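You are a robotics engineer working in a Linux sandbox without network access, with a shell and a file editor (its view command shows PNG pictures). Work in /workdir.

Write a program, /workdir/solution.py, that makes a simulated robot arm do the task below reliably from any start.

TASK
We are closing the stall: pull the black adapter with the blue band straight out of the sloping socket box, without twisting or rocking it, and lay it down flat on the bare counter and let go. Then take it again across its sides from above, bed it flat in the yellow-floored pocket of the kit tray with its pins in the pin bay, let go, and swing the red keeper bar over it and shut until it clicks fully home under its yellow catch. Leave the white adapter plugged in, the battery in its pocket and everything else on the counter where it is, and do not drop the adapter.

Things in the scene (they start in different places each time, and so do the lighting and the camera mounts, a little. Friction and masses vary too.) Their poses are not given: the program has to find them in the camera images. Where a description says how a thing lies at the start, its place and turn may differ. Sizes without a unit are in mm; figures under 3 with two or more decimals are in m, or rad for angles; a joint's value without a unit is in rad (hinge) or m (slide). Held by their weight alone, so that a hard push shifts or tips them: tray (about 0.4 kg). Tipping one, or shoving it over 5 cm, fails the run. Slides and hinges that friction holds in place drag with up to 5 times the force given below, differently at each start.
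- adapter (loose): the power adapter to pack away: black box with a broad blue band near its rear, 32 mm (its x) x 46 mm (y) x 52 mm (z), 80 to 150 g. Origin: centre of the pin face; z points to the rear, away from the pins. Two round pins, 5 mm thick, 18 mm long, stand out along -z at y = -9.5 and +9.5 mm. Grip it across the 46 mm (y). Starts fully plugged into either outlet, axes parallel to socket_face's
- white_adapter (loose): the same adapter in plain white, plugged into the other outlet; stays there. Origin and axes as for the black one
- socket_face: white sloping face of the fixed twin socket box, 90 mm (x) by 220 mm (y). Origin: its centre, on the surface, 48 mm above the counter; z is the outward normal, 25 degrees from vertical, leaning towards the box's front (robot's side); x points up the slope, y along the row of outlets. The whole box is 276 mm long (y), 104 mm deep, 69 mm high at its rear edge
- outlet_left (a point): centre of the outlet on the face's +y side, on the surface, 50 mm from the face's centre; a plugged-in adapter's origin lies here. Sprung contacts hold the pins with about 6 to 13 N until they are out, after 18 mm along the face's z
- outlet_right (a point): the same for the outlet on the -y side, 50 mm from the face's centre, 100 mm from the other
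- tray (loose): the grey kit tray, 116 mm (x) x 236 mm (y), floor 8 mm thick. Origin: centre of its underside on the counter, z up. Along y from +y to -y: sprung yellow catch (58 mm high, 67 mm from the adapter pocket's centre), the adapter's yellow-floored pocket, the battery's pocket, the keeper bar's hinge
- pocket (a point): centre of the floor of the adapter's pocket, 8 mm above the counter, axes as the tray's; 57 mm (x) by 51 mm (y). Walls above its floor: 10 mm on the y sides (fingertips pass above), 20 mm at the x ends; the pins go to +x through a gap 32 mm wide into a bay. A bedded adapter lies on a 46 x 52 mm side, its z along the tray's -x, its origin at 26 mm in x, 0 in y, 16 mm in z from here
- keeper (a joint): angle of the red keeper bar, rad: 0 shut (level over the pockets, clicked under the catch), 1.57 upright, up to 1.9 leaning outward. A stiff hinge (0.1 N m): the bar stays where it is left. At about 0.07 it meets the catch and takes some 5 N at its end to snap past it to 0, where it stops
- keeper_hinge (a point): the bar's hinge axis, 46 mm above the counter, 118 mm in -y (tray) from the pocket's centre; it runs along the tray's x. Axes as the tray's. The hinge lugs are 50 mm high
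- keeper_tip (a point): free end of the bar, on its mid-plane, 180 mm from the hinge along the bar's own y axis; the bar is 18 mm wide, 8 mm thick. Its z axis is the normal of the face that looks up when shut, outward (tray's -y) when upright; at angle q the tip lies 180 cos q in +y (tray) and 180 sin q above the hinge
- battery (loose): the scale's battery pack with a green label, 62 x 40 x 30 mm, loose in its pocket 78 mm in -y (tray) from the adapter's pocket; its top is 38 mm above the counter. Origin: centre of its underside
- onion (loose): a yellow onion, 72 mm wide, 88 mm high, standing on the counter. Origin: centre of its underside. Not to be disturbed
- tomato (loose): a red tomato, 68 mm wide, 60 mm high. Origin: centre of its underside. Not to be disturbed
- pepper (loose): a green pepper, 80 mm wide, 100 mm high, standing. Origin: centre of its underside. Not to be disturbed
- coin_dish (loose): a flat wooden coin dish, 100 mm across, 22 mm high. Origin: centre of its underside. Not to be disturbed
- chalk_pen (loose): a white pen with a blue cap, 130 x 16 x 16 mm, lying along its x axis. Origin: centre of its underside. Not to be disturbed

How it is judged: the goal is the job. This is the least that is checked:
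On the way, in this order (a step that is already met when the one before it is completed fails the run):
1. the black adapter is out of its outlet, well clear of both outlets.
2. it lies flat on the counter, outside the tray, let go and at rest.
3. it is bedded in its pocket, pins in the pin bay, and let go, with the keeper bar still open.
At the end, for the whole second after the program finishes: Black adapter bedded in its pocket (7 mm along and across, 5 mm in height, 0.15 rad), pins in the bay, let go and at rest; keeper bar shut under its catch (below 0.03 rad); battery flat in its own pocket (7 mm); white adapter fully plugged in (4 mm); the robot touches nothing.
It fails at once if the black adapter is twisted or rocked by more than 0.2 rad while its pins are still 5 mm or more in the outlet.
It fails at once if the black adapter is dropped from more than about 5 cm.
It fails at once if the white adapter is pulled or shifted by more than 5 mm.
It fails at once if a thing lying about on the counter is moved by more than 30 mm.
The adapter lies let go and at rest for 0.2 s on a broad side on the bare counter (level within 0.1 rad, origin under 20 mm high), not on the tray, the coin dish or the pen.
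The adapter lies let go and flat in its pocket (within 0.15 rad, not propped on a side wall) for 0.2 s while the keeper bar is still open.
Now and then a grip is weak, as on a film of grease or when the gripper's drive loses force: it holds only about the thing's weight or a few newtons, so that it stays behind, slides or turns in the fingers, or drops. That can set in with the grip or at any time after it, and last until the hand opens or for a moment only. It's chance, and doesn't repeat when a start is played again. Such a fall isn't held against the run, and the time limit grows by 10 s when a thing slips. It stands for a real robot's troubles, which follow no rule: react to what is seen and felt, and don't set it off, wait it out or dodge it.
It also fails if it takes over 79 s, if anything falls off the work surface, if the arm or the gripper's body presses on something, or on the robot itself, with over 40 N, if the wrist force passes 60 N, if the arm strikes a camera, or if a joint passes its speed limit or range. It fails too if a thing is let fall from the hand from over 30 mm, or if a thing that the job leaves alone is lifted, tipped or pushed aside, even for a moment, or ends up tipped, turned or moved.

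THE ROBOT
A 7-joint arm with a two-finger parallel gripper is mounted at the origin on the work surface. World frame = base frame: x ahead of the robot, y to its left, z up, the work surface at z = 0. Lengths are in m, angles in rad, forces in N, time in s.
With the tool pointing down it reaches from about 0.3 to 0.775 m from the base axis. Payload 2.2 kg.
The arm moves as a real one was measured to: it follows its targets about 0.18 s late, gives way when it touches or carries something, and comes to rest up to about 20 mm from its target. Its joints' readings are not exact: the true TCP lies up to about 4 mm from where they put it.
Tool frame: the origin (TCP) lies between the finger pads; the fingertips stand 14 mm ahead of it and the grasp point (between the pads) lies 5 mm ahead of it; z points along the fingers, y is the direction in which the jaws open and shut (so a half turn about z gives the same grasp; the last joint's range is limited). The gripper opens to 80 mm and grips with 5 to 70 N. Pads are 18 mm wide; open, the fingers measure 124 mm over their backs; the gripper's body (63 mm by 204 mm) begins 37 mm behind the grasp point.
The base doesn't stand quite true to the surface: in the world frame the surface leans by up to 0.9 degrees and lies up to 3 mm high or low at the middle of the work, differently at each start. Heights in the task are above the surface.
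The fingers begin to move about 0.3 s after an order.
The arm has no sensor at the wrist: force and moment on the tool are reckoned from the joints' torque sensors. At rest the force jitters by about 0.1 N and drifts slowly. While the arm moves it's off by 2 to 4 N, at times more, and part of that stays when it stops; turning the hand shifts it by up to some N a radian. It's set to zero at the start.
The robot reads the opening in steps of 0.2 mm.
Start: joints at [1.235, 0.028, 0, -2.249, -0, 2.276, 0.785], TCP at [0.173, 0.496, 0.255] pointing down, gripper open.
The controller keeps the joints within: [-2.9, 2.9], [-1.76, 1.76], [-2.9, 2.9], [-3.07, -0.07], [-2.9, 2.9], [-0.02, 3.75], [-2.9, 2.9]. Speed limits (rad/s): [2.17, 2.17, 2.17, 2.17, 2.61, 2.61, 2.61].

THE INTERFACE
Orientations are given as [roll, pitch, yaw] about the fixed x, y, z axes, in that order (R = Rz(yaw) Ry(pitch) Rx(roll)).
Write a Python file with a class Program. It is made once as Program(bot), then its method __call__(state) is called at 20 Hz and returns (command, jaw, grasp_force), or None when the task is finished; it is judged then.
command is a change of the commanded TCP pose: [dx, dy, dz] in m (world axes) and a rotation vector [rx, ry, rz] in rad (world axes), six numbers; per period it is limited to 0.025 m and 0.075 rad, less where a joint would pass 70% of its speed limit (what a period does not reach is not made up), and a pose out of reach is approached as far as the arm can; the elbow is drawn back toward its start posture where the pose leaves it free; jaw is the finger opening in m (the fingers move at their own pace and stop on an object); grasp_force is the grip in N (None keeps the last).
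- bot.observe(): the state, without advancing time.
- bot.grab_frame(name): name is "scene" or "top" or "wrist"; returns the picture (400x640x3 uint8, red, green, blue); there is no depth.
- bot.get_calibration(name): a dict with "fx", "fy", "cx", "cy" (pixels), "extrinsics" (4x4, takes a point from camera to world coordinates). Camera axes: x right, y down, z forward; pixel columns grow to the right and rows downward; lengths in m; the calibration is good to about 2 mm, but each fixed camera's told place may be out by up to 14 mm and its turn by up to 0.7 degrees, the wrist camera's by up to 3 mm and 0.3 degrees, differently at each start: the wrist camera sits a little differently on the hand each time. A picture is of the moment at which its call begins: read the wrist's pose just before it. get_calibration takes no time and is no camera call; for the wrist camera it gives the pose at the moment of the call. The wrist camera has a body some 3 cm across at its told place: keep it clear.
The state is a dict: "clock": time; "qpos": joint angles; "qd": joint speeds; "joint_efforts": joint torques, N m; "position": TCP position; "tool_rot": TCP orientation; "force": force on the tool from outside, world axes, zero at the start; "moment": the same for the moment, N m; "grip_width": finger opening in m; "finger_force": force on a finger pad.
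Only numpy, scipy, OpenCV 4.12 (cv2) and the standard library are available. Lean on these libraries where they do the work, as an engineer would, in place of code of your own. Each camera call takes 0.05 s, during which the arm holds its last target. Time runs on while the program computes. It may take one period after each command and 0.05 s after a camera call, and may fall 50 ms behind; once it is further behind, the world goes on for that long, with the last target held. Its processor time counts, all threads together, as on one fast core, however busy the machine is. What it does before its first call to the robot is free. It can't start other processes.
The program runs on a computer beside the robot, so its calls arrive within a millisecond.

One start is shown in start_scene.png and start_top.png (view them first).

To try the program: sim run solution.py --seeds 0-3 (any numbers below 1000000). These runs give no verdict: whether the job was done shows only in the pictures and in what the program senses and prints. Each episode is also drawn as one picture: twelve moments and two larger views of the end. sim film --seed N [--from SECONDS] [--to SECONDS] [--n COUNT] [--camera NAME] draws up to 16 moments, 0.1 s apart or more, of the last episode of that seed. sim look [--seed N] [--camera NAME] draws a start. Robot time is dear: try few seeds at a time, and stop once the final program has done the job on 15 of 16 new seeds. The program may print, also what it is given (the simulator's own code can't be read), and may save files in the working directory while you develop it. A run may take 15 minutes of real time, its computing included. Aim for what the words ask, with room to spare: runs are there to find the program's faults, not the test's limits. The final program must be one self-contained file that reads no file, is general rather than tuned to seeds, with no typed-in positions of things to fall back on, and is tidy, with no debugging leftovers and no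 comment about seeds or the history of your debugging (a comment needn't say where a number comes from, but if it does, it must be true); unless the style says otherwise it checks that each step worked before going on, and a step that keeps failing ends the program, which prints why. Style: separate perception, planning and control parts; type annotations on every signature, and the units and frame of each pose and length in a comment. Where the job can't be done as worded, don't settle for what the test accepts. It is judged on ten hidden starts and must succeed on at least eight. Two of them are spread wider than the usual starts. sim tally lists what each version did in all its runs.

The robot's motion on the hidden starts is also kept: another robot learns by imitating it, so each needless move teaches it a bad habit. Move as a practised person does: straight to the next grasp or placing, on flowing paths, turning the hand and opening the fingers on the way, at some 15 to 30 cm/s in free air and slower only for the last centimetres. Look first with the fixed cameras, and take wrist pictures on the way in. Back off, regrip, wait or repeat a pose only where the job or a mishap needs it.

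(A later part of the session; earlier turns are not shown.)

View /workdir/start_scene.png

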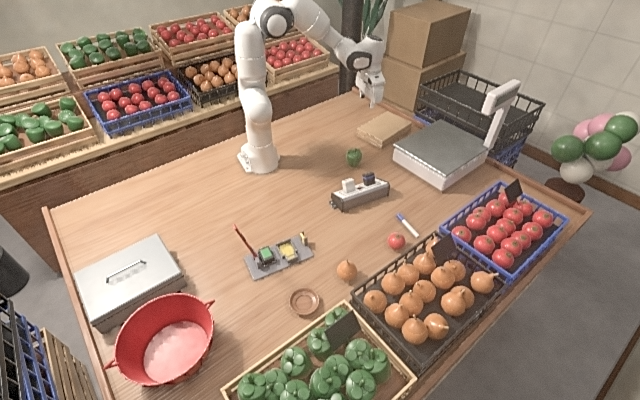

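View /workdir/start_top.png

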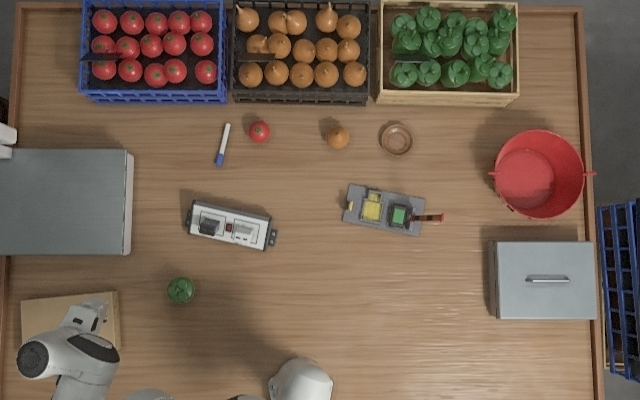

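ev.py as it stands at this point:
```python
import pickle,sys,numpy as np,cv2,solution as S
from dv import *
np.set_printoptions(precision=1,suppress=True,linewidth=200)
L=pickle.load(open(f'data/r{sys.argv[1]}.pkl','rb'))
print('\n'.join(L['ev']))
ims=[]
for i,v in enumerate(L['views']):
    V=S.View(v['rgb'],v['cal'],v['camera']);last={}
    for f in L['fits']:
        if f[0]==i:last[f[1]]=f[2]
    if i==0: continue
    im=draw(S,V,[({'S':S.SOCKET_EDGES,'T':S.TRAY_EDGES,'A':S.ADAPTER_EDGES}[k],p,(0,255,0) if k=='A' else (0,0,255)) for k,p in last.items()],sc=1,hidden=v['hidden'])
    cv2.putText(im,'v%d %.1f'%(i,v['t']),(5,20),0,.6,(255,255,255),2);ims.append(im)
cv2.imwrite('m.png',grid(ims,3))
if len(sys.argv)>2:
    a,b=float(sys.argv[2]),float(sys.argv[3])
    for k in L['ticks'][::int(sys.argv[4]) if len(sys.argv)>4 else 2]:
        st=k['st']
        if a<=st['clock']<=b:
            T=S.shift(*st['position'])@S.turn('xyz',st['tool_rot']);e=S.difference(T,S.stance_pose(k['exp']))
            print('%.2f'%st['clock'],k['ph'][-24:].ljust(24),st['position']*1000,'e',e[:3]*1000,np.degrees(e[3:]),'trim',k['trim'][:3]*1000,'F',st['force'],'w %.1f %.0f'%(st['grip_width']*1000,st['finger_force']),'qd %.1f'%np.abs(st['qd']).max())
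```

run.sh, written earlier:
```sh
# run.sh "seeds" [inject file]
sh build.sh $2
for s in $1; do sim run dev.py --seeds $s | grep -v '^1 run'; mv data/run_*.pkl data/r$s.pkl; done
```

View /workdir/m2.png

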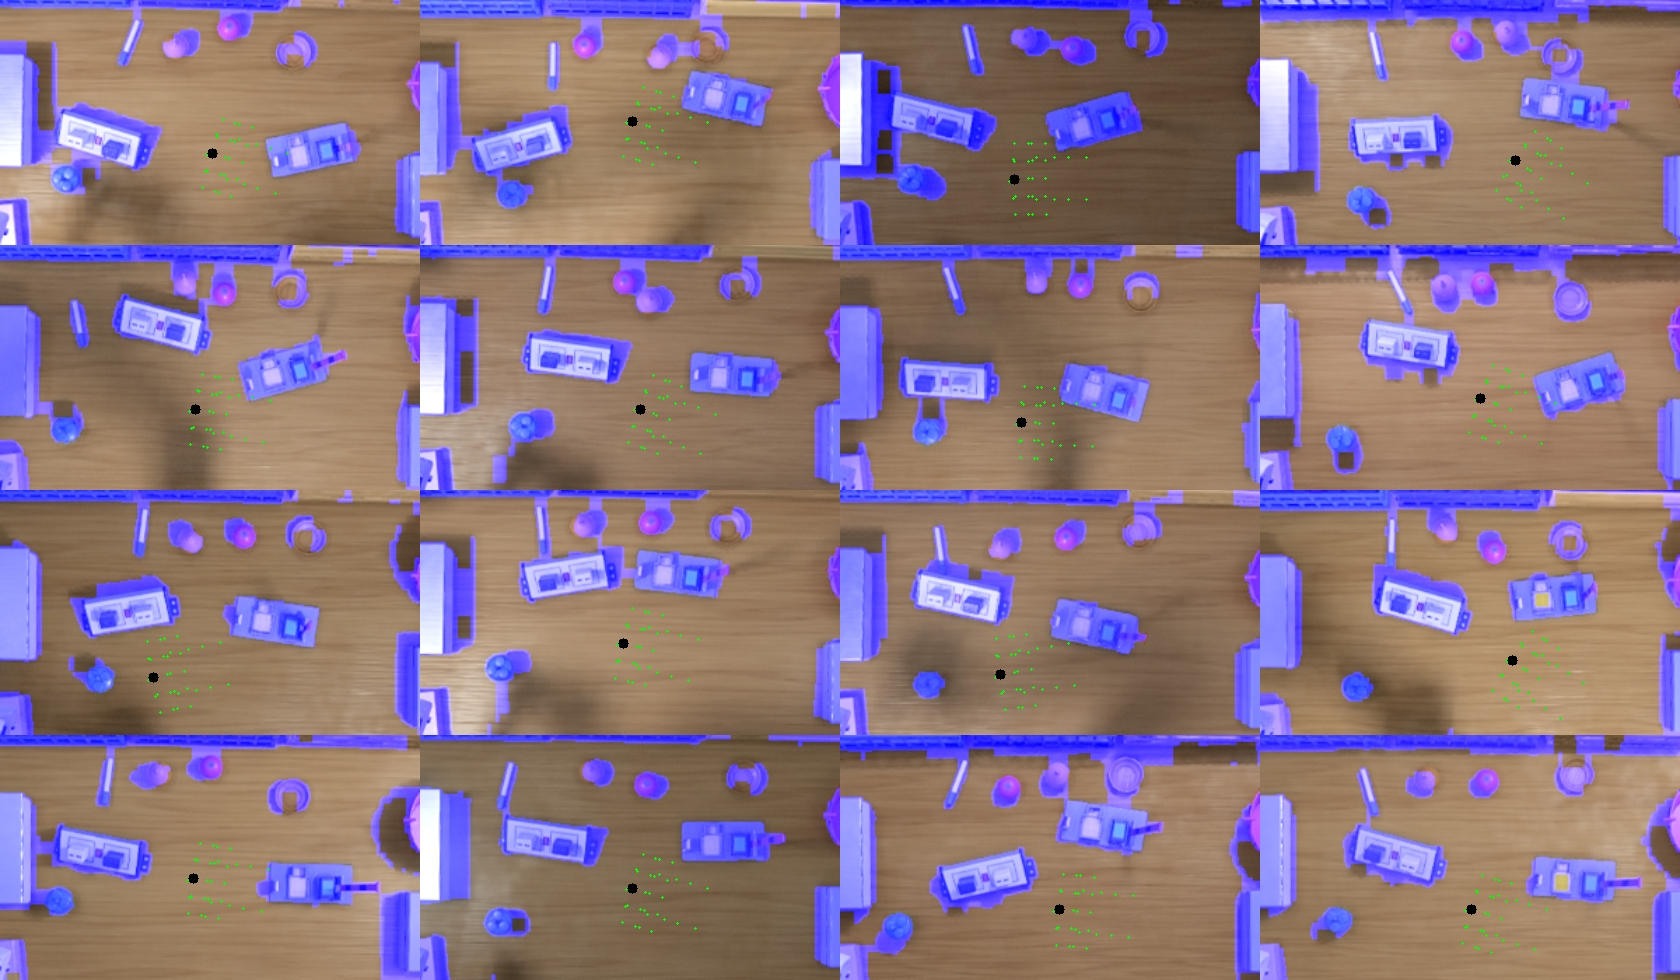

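```bash
cd /workdir; sh run.sh 0; python3 ev.py 0 0 40 3
```

View /workdir/m.png

```text
seed 0: ran (11.42 s, 0.27 s of it while the program computed)
  peaks (forces smoothed over 0.04 s; joint_speed as a share of its limit): {'wrist_N': 11.56, 'joint_speed': 0.23}
  printed:
    Stopped: the step 'approach_socket' keeps failing.
seed 0 drawn, picture: /workdir/pics/film_19_0.png
0.05 v0 keeper_angle 12ms 1.4699999999999982
0.00 == ['approach_socket']
2.07 v1 update_socket 11ms False sup 0.21 n 4 [456.2 307.9  48. ] [  0.  -25.  -18.3]
2.32 v2 update_socket 7ms False sup 0.18 n 5 [456.2 307.9  48. ] [  0.  -25.  -18.3]
4.27 v3 update_socket 7ms False sup 0.27 n 7 [456.2 307.9  48. ] [  0.  -25.  -18.3]
4.52 v4 update_socket 10ms False sup 0.17 n 6 [456.2 307.9  48. ] [  0.  -25.  -18.3]
6.52 v5 update_socket 7ms False sup 0.21 n 8 [456.2 307.9  48. ] [  0.  -25.  -18.3]
6.77 v6 update_socket 8ms False sup 0.23 n 7 [456.2 307.9  48. ] [  0.  -25.  -18.3]
8.57 v7 update_socket 8ms False sup 0.22 n 10 [456.2 307.9  48. ] [  0.  -25.  -18.3]
8.82 v8 update_socket 8ms False sup 0.24 n 9 [456.2 307.9  48. ] [  0.  -25.  -18.3]
9.97 == []
0.00 roach_socket/move/follow [172.8 495.2 252.1] e [-0.1  0.1  0. ] [ 0. -0.  0.] trim [-0. -0. -0.] F [0. 0. 0.] w 80.6 0 qd 0.0
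0.52 roach_socket/move/follow [172.9 495.1 252.1] e [-3.4  3.1  0.6] [ 0.3 -0.1  1.2] trim [ 0.2 -0.2 -0. ] F [-0.3 -0.1 -0. ] w 80.6 0 qd 0.0
0.67 roach_socket/move/follow [178.2 492.  250.9] e [-12.   12.4   1.6] [ 1.3 -0.6  4.2] trim [ 1.9 -2.1 -0.3] F [-1.7  1.   0.6] w 80.6 0 qd 0.3
0.82 roach_socket/move/follow [198.8 475.8 246. ] e [-13.4  15.7   0.2] [ 1.4 -1.1  5.2] trim [ 4.4 -5.4 -0.1] F [-1.1  2.8  0.1] w 74.5 0 qd 0.5
0.97 roach_socket/move/follow [231.2 448.7 240.8] e [-6.1 11.  -0.8] [ 0.8 -1.4  4.6] trim [ 4.5 -7.4  0.6] F [ 1.5  0.6 -2.1] w 74.0 0 qd 0.5
1.12 roach_socket/move/follow [262.3 419.6 237.6] e [-1.2  5.2  0.1] [ 0.4 -1.3  3.7] trim [ 2.1 -7.2  1.2] F [ 2.2 -0.4 -2.8] w 74.0 0 qd 0.4
1.27 roach_socket/move/follow [287.3 392.5 235. ] e [-2.5  1.8  1.8] [ 0.3 -1.1  3. ] trim [-0.6 -5.2  1.3] F [ 3.8 -2.1 -0.6] w 74.0 0 qd 0.4
1.42 roach_socket/move/follow [308.4 367.7 230.8] e [-8.   0.6  1.8] [ 0.3 -1.1  2.7] trim [-1.6 -2.6  1.1] F [ 3.3 -0.6 -3. ] w 74.0 0 qd 0.4
1.57 roach_socket/move/follow [329.5 344.1 225.3] e [-13.6   0.7   0.7] [ 0.2 -1.1  2.7] trim [-0.5  0.2  1.2] F [ 2.5 -3.  -2.9] w 74.0 0 qd 0.4
1.72 roach_socket/move/follow [354.  322.4 221. ] e [-15.8   2.8   0.7] [ 0.  -1.2  2.7] trim [2.  2.4 1.5] F [ 4.  -4.  -4.1] w 74.0 0 qd 0.4
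1.87 roach_socket/move/follow [381.4 301.1 217.2] e [-14.7   5.    1.5] [-0.2 -1.1  2.6] trim [4.4 3.7 1.7] F [ 4.4 -4.9 -4.2] w 74.0 0 qd 0.4
2.02 roach_socket/move/follow [409.3 279.9 212.4] e [-8.   2.7  5.9] [-0.3 -0.7  1.2] trim [5.8 4.5 1.3] F [ 4.1 -5.7 -4.3] w 74.0 0 qd 0.4
2.22 roach_socket/move/follow [433.3 259.5 196.2] e [ 3.8 -6.8 13.2] [-0.3  0.3 -1.3] trim [ 5.   6.9 -1.6] F [ 4.  -7.8 -4.3] w 74.0 0 qd 0.3
2.42 oach_socket/arrive/until [434.  260.7 166.5] e [ 1.5 -2.9 11.7] [-1.1  1.2 -1.6] trim [ 3.2 10.2 -5.7] F [ 4.1 -8.7 -4.6] w 74.0 0 qd 0.3
2.57 oach_socket/arrive/until [431.8 268.2 141.7] e [-1.4  5.1  4.3] [-1.7  1.  -1.3] trim [ 3.3  9.4 -6.3] F [ 5.6 -8.7 -3.4] w 74.0 0 qd 0.4
2.72 oach_socket/arrive/until [430.5 271.6 120.8] e [-2.8  8.8 -8.6] [-1.8  0.7 -0.6] trim [ 4.2  6.4 -3.6] F [ 4.7 -8.1 -5.1] w 74.0 0 qd 0.2
2.87 oach_socket/arrive/until [432.1 270.8 120.5] e [-1.3  8.  -6.1] [-1.2  0.7 -0.4] trim [ 5.1  3.3 -0.4] F [ 3.7 -8.8 -4.3] w 74.0 0 qd 0.2
3.02 oach_socket/arrive/until [435.9 266.8 120.2] e [ 2.4  4.  -5.3] [-0.4  0.4 -0.2] trim [4.6 1.2 1.8] F [ 4.6 -7.7 -4.7] w 74.0 0 qd 0.2
3.17 oach_socket/arrive/until [438.3 263.8 120.2] e [ 4.8  1.1 -5.1] [ 0.1  0.4 -0.2] trim [3.  0.6 3.8] F [ 5.7 -7.9 -5.6] w 74.0 0 qd 0.1
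3.32 oach_socket/arrive/until [438.9 264.2 121.2] e [ 5.4  1.4 -3.9] [ 0.5  0.4 -0.2] trim [1.  0.2 5.4] F [ 5.4 -8.4 -5.3] w 74.0 0 qd 0.1
3.47 oach_socket/arrive/until [438.4 266.3 123.4] e [ 4.9  3.5 -1.7] [ 0.9  0.3 -0.2] trim [-0.9 -0.9  6.4] F [ 4.9 -8.6 -5. ] w 74.0 0 qd 0.1
3.62 oach_socket/arrive/until [436.7 267.1 125. ] e [ 3.2  4.3 -0.1] [ 1.1  0.2 -0. ] trim [-2.4 -2.4  6.6] F [ 5.1 -8.6 -5.7] w 74.0 0 qd 0.1
3.77 roach_socket/move/follow [434.9 265.7 125.6] e [ 1.5  2.9 -0.1] [1.1 0.1 0.3] trim [-3.1 -3.7  6.4] F [ 5.4 -7.9 -5.6] w 74.0 0 qd 0.1
3.92 roach_socket/move/follow [433.9 263.7 126.9] e [ 0.4  0.9 -9. ] [ 0.9 -0.   0.7] trim [-3.4 -4.3  7.1] F [ 4.9 -7.6 -6.1] w 74.0 0 qd 0.1
4.07 roach_socket/move/follow [435.5 263.  137.9] e [  2.    0.2 -24.2] [ 0.8 -0.6  1. ] trim [-3.9 -4.5 11.1] F [ 4.1 -6.7 -7.1] w 74.0 0 qd 0.3
4.22 roach_socket/move/follow [433.6 262.7 169.6] e [  0.1  -0.1 -14. ] [ 0.6 -0.6  0.8] trim [-4.3 -4.5 16. ] F [ 5.9 -7.  -5.7] w 74.0 0 qd 0.5
4.42 roach_socket/move/follow [432.3 262.5 205.8] e [-1.1 -0.3 28.4] [ 0.9 -1.2  0.2] trim [-3.8 -4.4 11.5] F [ 3.4 -8.4 -5.2] w 74.0 0 qd 0.1
4.62 oach_socket/arrive/until [429.3 259.7 187.9] e [-4.2 -3.1 34.4] [ 0.1 -0.5 -0.2] trim [-2.6 -3.7 -4.1] F [ 3.  -8.4 -2.5] w 74.0 0 qd 0.3
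4.77 oach_socket/arrive/until [428.4 258.4 154.4] e [-5.  -4.4 17.4] [-1.1 -0.  -0.6] trim [ -0.7  -2.1 -11.2] F [ 4.2 -9.  -3.4] w 74.0 0 qd 0.5
4.92 oach_socket/arrive/until [426.7 257.8 120.5] e [-6.8 -5.  -8.7] [-2.1  0.5 -0.7] trim [  1.5  -0.3 -10.1] F [ 4.8 -8.2 -4.9] w 74.0 0 qd 0.4
5.07 oach_socket/arrive/until [425.7 258.  106.6] e [ -7.8  -4.8 -19.9] [-2.3  0.8 -0.4] trim [ 4.4  1.5 -3.1] F [ 3.7 -8.9 -5. ] w 74.0 0 qd 0.1
5.22 oach_socket/arrive/until [431.  260.4 110.2] e [ -2.4  -2.4 -15.4] [-1.6  0.3 -0.3] trim [6.2 2.8 3.5] F [ 2.3 -9.9 -4.1] w 74.0 0 qd 0.1
5.37 oach_socket/arrive/until [437.1 263.1 116.5] e [ 3.6  0.3 -8.8] [-0.7 -0.4 -0.2] trim [5.5 3.  7.7] F [ 3.2 -8.7 -5. ] w 74.0 0 qd 0.1
5.52 oach_socket/arrive/until [439.4 264.4 121.8] e [ 5.9  1.6 -3.3] [-0.1 -0.8 -0.2] trim [3.5 2.5 9.6] F [ 4.  -9.6 -5.4] w 74.0 0 qd 0.1
5.67 oach_socket/arrive/until [439.  265.  125.4] e [5.6 2.2 0.3] [ 0.2 -0.7 -0.1] trim [1.3 1.8 9.9] F [ 4.5 -9.3 -5.4] w 74.0 0 qd 0.1
5.82 oach_socket/arrive/until [437.9 265.3 126.8] e [4.5 2.5 1.7] [ 0.3 -0.4 -0.1] trim [-0.5  0.9  9.3] F [ 4.7 -8.9 -5.7] w 74.0 0 qd 0.0
5.97 roach_socket/move/follow [436.9 265.3 126.9] e [3.5 2.5 1.7] [ 0.4 -0.1 -0. ] trim [-2.  -0.1  8.7] F [ 5.3 -9.4 -5.5] w 74.0 0 qd 0.0
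6.12 roach_socket/move/follow [436.3 265.2 127.1] e [ 2.8  2.5 -3.5] [ 0.4  0.1 -0. ] trim [-3.1 -1.   8.3] F [ 5.4 -8.6 -6. ] w 74.0 0 qd 0.0
6.27 roach_socket/move/follow [434.8 265.  132.7] e [  1.3   2.2 -19.6] [0.6 0.5 0.1] trim [-3.8 -1.9 10.9] F [ 5.2 -8.8 -8.4] w 74.0 0 qd 0.2
6.42 roach_socket/move/follow [432.7 264.7 158.4] e [ -0.8   1.9 -20.4] [1.2 0.9 0.6] trim [-3.8 -2.6 16. ] F [ 4.2 -8.6 -6.5] w 74.0 0 qd 0.5
6.62 roach_socket/move/follow [432.8 264.2 202.6] e [-0.6  1.5 21. ] [ 2.1 -0.   0.7] trim [-3.3 -3.5 14.9] F [ 3.8 -7.6 -3.2] w 74.0 0 qd 0.3
6.77 oach_socket/arrive/until [432.3 262.9 204.1] e [-1.1  0.1 44.1] [ 1.7 -0.3  0.5] trim [-3.  -3.9 -0.7] F [ 3.9 -6.9 -2.1] w 74.0 0 qd 0.2
6.97 oach_socket/arrive/until [429.3 259.4 166.6] e [-4.2 -3.3 25. ] [ 0.5  0.1 -0. ] trim [-1.6 -2.8 -9.7] F [ 3.3 -8.  -1.8] w 74.0 0 qd 0.5
7.12 oach_socket/arrive/until [428.5 258.8 130.2] e [-4.9 -4.  -0.8] [-0.5  0.5 -0.6] trim [  0.1  -1.4 -11.5] F [ 3.9 -7.1 -3.5] w 74.0 0 qd 0.4
7.27 oach_socket/arrive/until [426.1 258.7 108.6] e [ -7.3  -4.1 -18.5] [-1.1  1.  -0.7] trim [ 2.6  0.2 -5.7] F [ 5.3 -7.2 -4.9] w 74.0 0 qd 0.1
7.42 oach_socket/arrive/until [427.9 260.9 108.3] e [ -5.5  -1.9 -17.5] [-1.   0.7 -0.5] trim [5.1 1.3 1.5] F [ 4.4 -9.4 -5.3] w 74.0 0 qd 0.1
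7.57 oach_socket/arrive/until [433.8 264.8 114.3] e [  0.4   2.  -11. ] [-0.5 -0.1 -0.4] trim [5.7 1.  6.5] F [ 5.8 -8.1 -5.4] w 74.0 0 qd 0.1
7.72 oach_socket/arrive/until [437.  266.2 120.1] e [ 3.5  3.4 -5.1] [-0.2 -0.8 -0.4] trim [ 4.7 -0.2  9.1] F [ 6.4 -7.4 -6.4] w 74.0 0 qd 0.1
7.87 oach_socket/arrive/until [437.6 266.  124.5] e [ 4.2  3.2 -0.6] [-0.  -0.8 -0.4] trim [ 3.1 -1.5  9.9] F [ 7.  -7.  -5.9] w 74.0 0 qd 0.1
8.02 roach_socket/move/follow [437.1 265.  126.8] e [3.6 2.2 1.6] [-0.  -0.6 -0.4] trim [ 1.7 -2.5  9.4] F [ 7.  -7.  -5.7] w 74.0 0 qd 0.0
8.17 roach_socket/move/follow [436.2 264.1 127.3] e [ 2.7  1.4 -3.3] [-0.  -0.3 -0.3] trim [ 0.5 -3.1  9. ] F [ 7.4 -6.6 -5.9] w 74.0 0 qd 0.1
8.32 roach_socket/move/follow [434.3 263.4 133.2] e [  0.9   0.6 -19.1] [-0.   0.2 -0. ] trim [-0.  -3.4 11.4] F [ 5.8 -7.6 -6.2] w 74.0 0 qd 0.3
8.47 roach_socket/move/follow [433.8 263.5 159.4] e [  0.4   0.7 -19.4] [0.4 0.7 0.7] trim [-0.2 -3.6 16.3] F [ 5.4 -8.4 -6.3] w 74.0 0 qd 0.5
8.67 roach_socket/move/follow [435.7 263.3 202.9] e [ 2.3  0.5 21.3] [ 1.2 -0.3  1.2] trim [-0.9 -4.  14.7] F [ 3.5 -8.3 -3.9] w 74.0 0 qd 0.2
8.82 oach_socket/arrive/until [435.  262.4 203.9] e [ 1.5 -0.4 43.9] [ 1.  -0.5  1. ] trim [-2.  -4.  -0.9] F [ 4.4 -7.2 -1.7] w 74.0 0 qd 0.2
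9.02 oach_socket/arrive/until [431.3 258.8 166.1] e [-2.1 -4.  24.5] [0.  0.  0.2] trim [-1.4 -2.8 -9.7] F [ 2.6 -9.6 -2.2] w 74.0 0 qd 0.5
9.17 oach_socket/arrive/until [430.  258.  129.9] e [-3.5 -4.7 -1. ] [-0.8  0.4 -0.4] trim [ -0.3  -1.  -11.3] F [ 4.5 -8.4 -3.7] w 74.0 0 qd 0.4
9.32 oach_socket/arrive/until [427.7 258.1 108.8] e [ -5.8  -4.7 -18.3] [-1.3  0.9 -0.5] trim [ 1.6  0.8 -5.6] F [ 4.4 -8.5 -2.7] w 74.0 0 qd 0.1
9.47 oach_socket/arrive/until [428.4 260.  108.1] e [ -5.   -2.8 -17.6] [-1.2  0.7 -0.4] trim [3.8 2.1 1.6] F [ 4.5 -9.4 -3.9] w 74.0 0 qd 0.1
9.62 oach_socket/arrive/until [433.3 263.6 114.2] e [ -0.2   0.8 -11.1] [-0.8 -0.1 -0.3] trim [4.5 2.2 6.7] F [ 4.2 -9.7 -4.7] w 74.0 0 qd 0.1
9.77 oach_socket/arrive/until [436.4 265.6 120.7] e [ 2.9  2.8 -4.5] [-0.4 -0.8 -0.3] trim [3.7 1.4 9.2] F [  3.6 -10.6  -4.6] w 74.0 0 qd 0.1
9.92 oach_socket/arrive/until [437.3 266.1 125. ] e [ 3.8  3.3 -0.1] [-0.3 -1.  -0.3] trim [2.3 0.2 9.7] F [  4.7 -10.5  -3.4] w 74.0 0 qd 0.0
```

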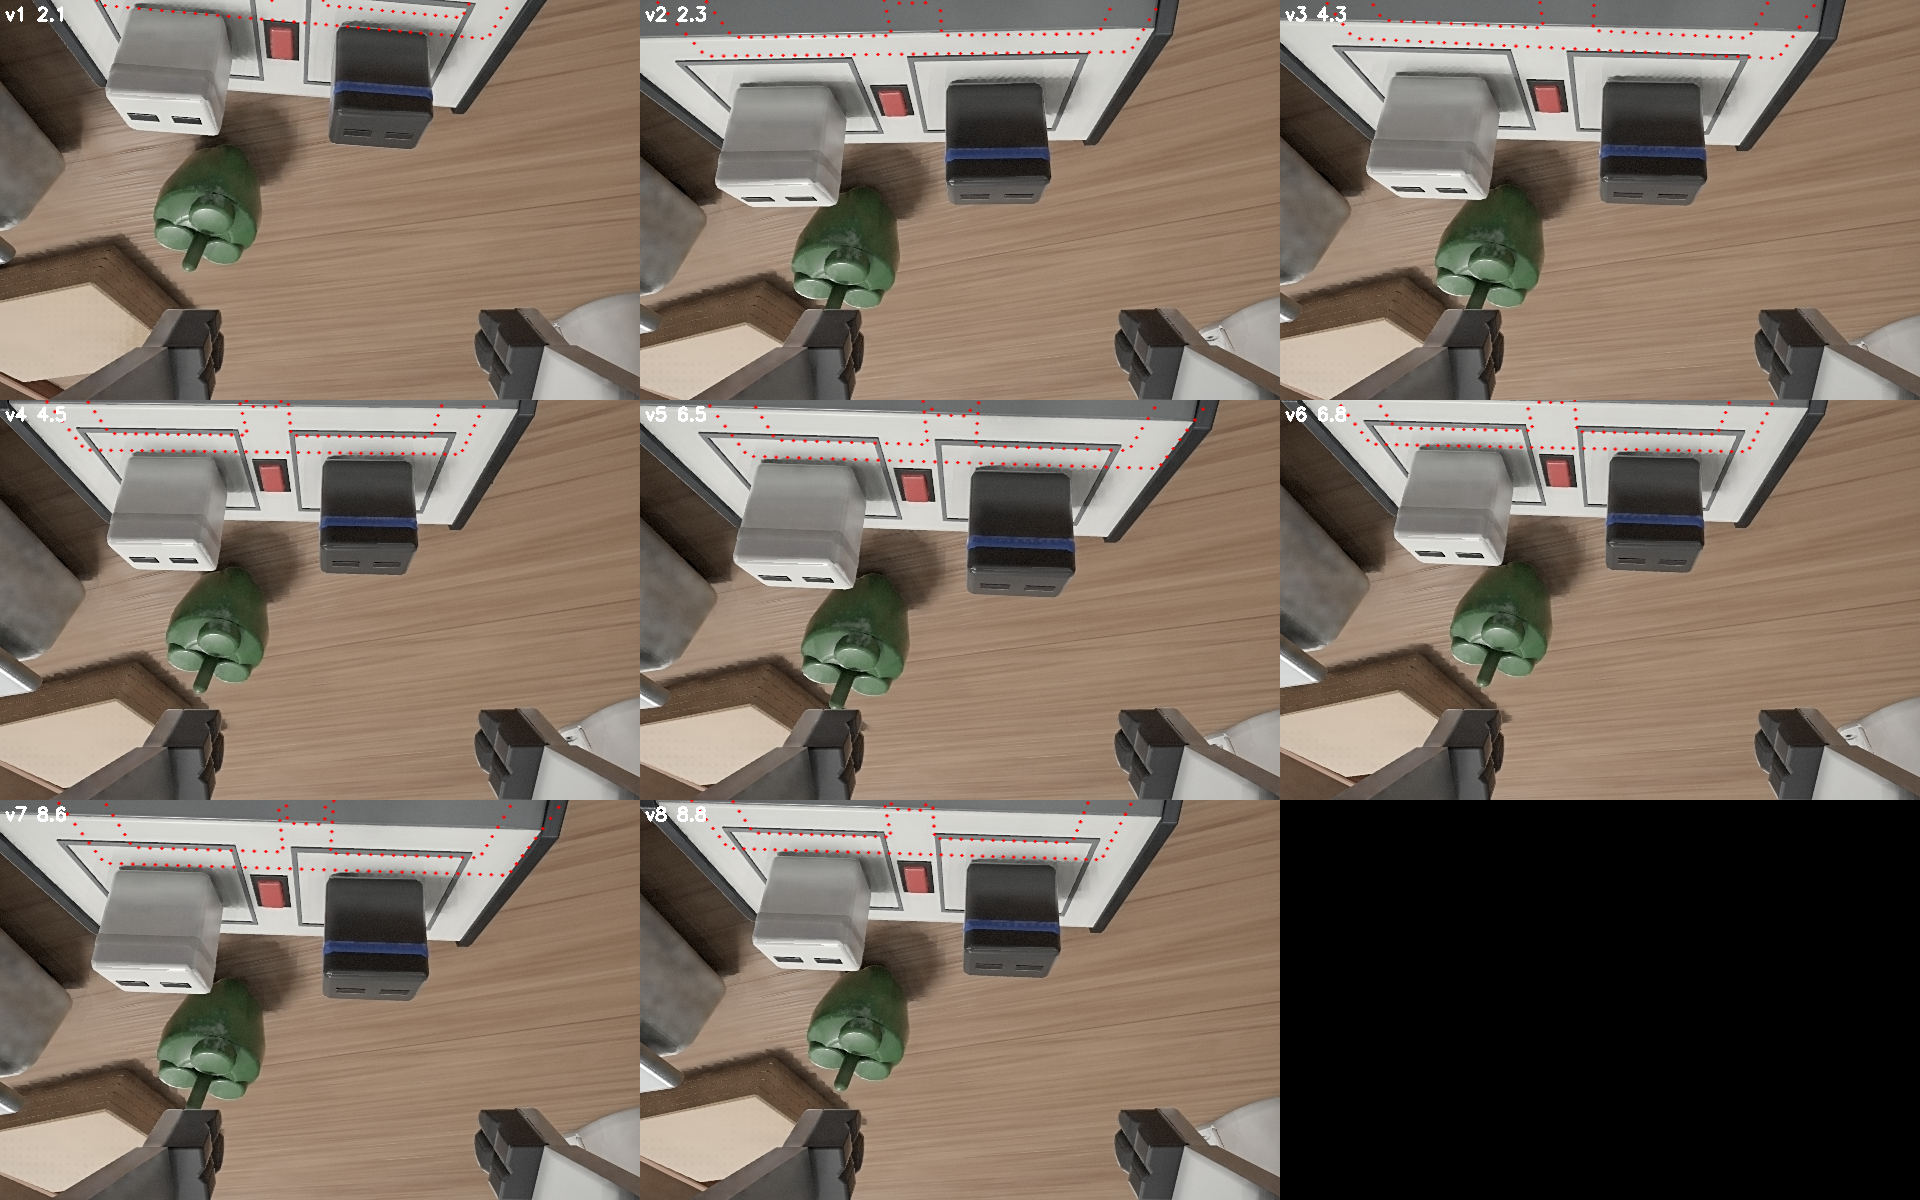

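```bash
cd /workdir; cat > sid.py <<'E'
import numpy as np,pickle
from scipy.spatial.transform import Rotation as Ro
class Program:
    def __init__(s,bot):
        st=bot.observe();p=np.r_[st['position'],1.235];W=[p]
        def seg(g,T,h):
            a=W[-1];n=int(T*20)
            for i in range(1,n+1):W.append(a+(np.array(g)-a)*i/n)
            W.extend([W[-1]]*int(h*20))
        seg([.4,.25,.27,.5],1.3,0);seg([.42,0,.22,0],1.2,1)
        for d in ([0,0,-.1],[0,0,.1],[.1,0,0],[-.1,0,0],[0,.1,0],[0,-.1,0]): seg(W[-1]+np.r_[d,0],.4,.9)
        for d in np.array([[0,0,-1],[0,0,1],[1,0,0],[-1,0,0],[0,1,0],[0,-1,0]])*.02: seg(W[-1]+np.r_[d,0],1,.2)
        W=np.array(W);k=np.hanning(7);k/=k.sum();W=np.vstack([W[:1]]*7+[W]);s.W=np.stack([np.convolve(W[:,i],k,'valid') for i in range(4)],1);s.log=[]
    def __call__(s,st):
        i=len(s.log);s.log.append(st)
        if i+1>=len(s.W): pickle.dump((s.W,s.log),open('/workdir/data/sid.pkl','wb'));return None
        d=s.W[i+1]-s.W[i];return np.r_[d[:3],0,0,d[3]],.08,40
E
sim run sid.py --seeds 1
cat > t3.py <<'E'
import pickle,numpy as np,cv2
from scipy.optimize import least_squares
np.set_printoptions(precision=3,suppress=True,linewidth=200)
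W,log=pickle.load(open('data/sid.pkl','rb'));M=np.array([l['position'] for l in log]);C=W[1:,:3];M=M[:len(C)]
def sim(p,c):
    wn,z,fr,dl,off=p;x=c[0]+off;v=0;o=[];dt=.005;cc=np.interp(np.arange(len(c)*10)*dt-dl,np.arange(len(c))*.05,c)
    for i,u in enumerate(cc):
        if i%10==0:o.append(x)
        a=wn*wn*(u+off-x)-2*z*wn*v;v+=a*dt;v-=np.clip(v,-fr*wn*wn*dt,fr*wn*wn*dt);x+=v*dt
    return np.array(o)
im=np.full((900,1600,3),255,'u1')
for a in range(3):
    c=C[66:,a];m=M[66:,a];r=least_squares(lambda p:(sim(p,c)-m)[8:]*1000,[10,.8,.003,.01,0],diff_step=1e-2,x_scale=[1,.1,.001,.01,.001]);print(a,r.x*[1,1,1000,1,1000],np.std(r.fun))
    for y,col in((c,(0,0,0)),(m,(0,0,255)),(sim(r.x,c),(0,160,0))):
        cv2.polylines(im,[np.c_[np.arange(len(c))*5,a*300+150-(y-c[10]-[.04,.04,-.04][a])*2200].astype('i')],False,col,1,cv2.LINE_AA)
cv2.imwrite('m.png',im)
E
python3 t3.py
```

View /workdir/m.png

```text
seed 1: ran (19.85 s)
  peaks (forces smoothed over 0.04 s; joint_speed as a share of its limit): {'wrist_N': 1.95, 'joint_speed': 0.36}
seed 1 drawn, picture: /workdir/pics/film_20_1.png
1 run
0 [ 6.57   0.599  6.3    0.055 -0.684] 2.7343265890334516
1 [13.429  0.72   2.832  0.126  1.362] 1.1741020290207347
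2 [ 9.446  0.572  2.003  0.14  -2.881] 2.4312786127142183
```

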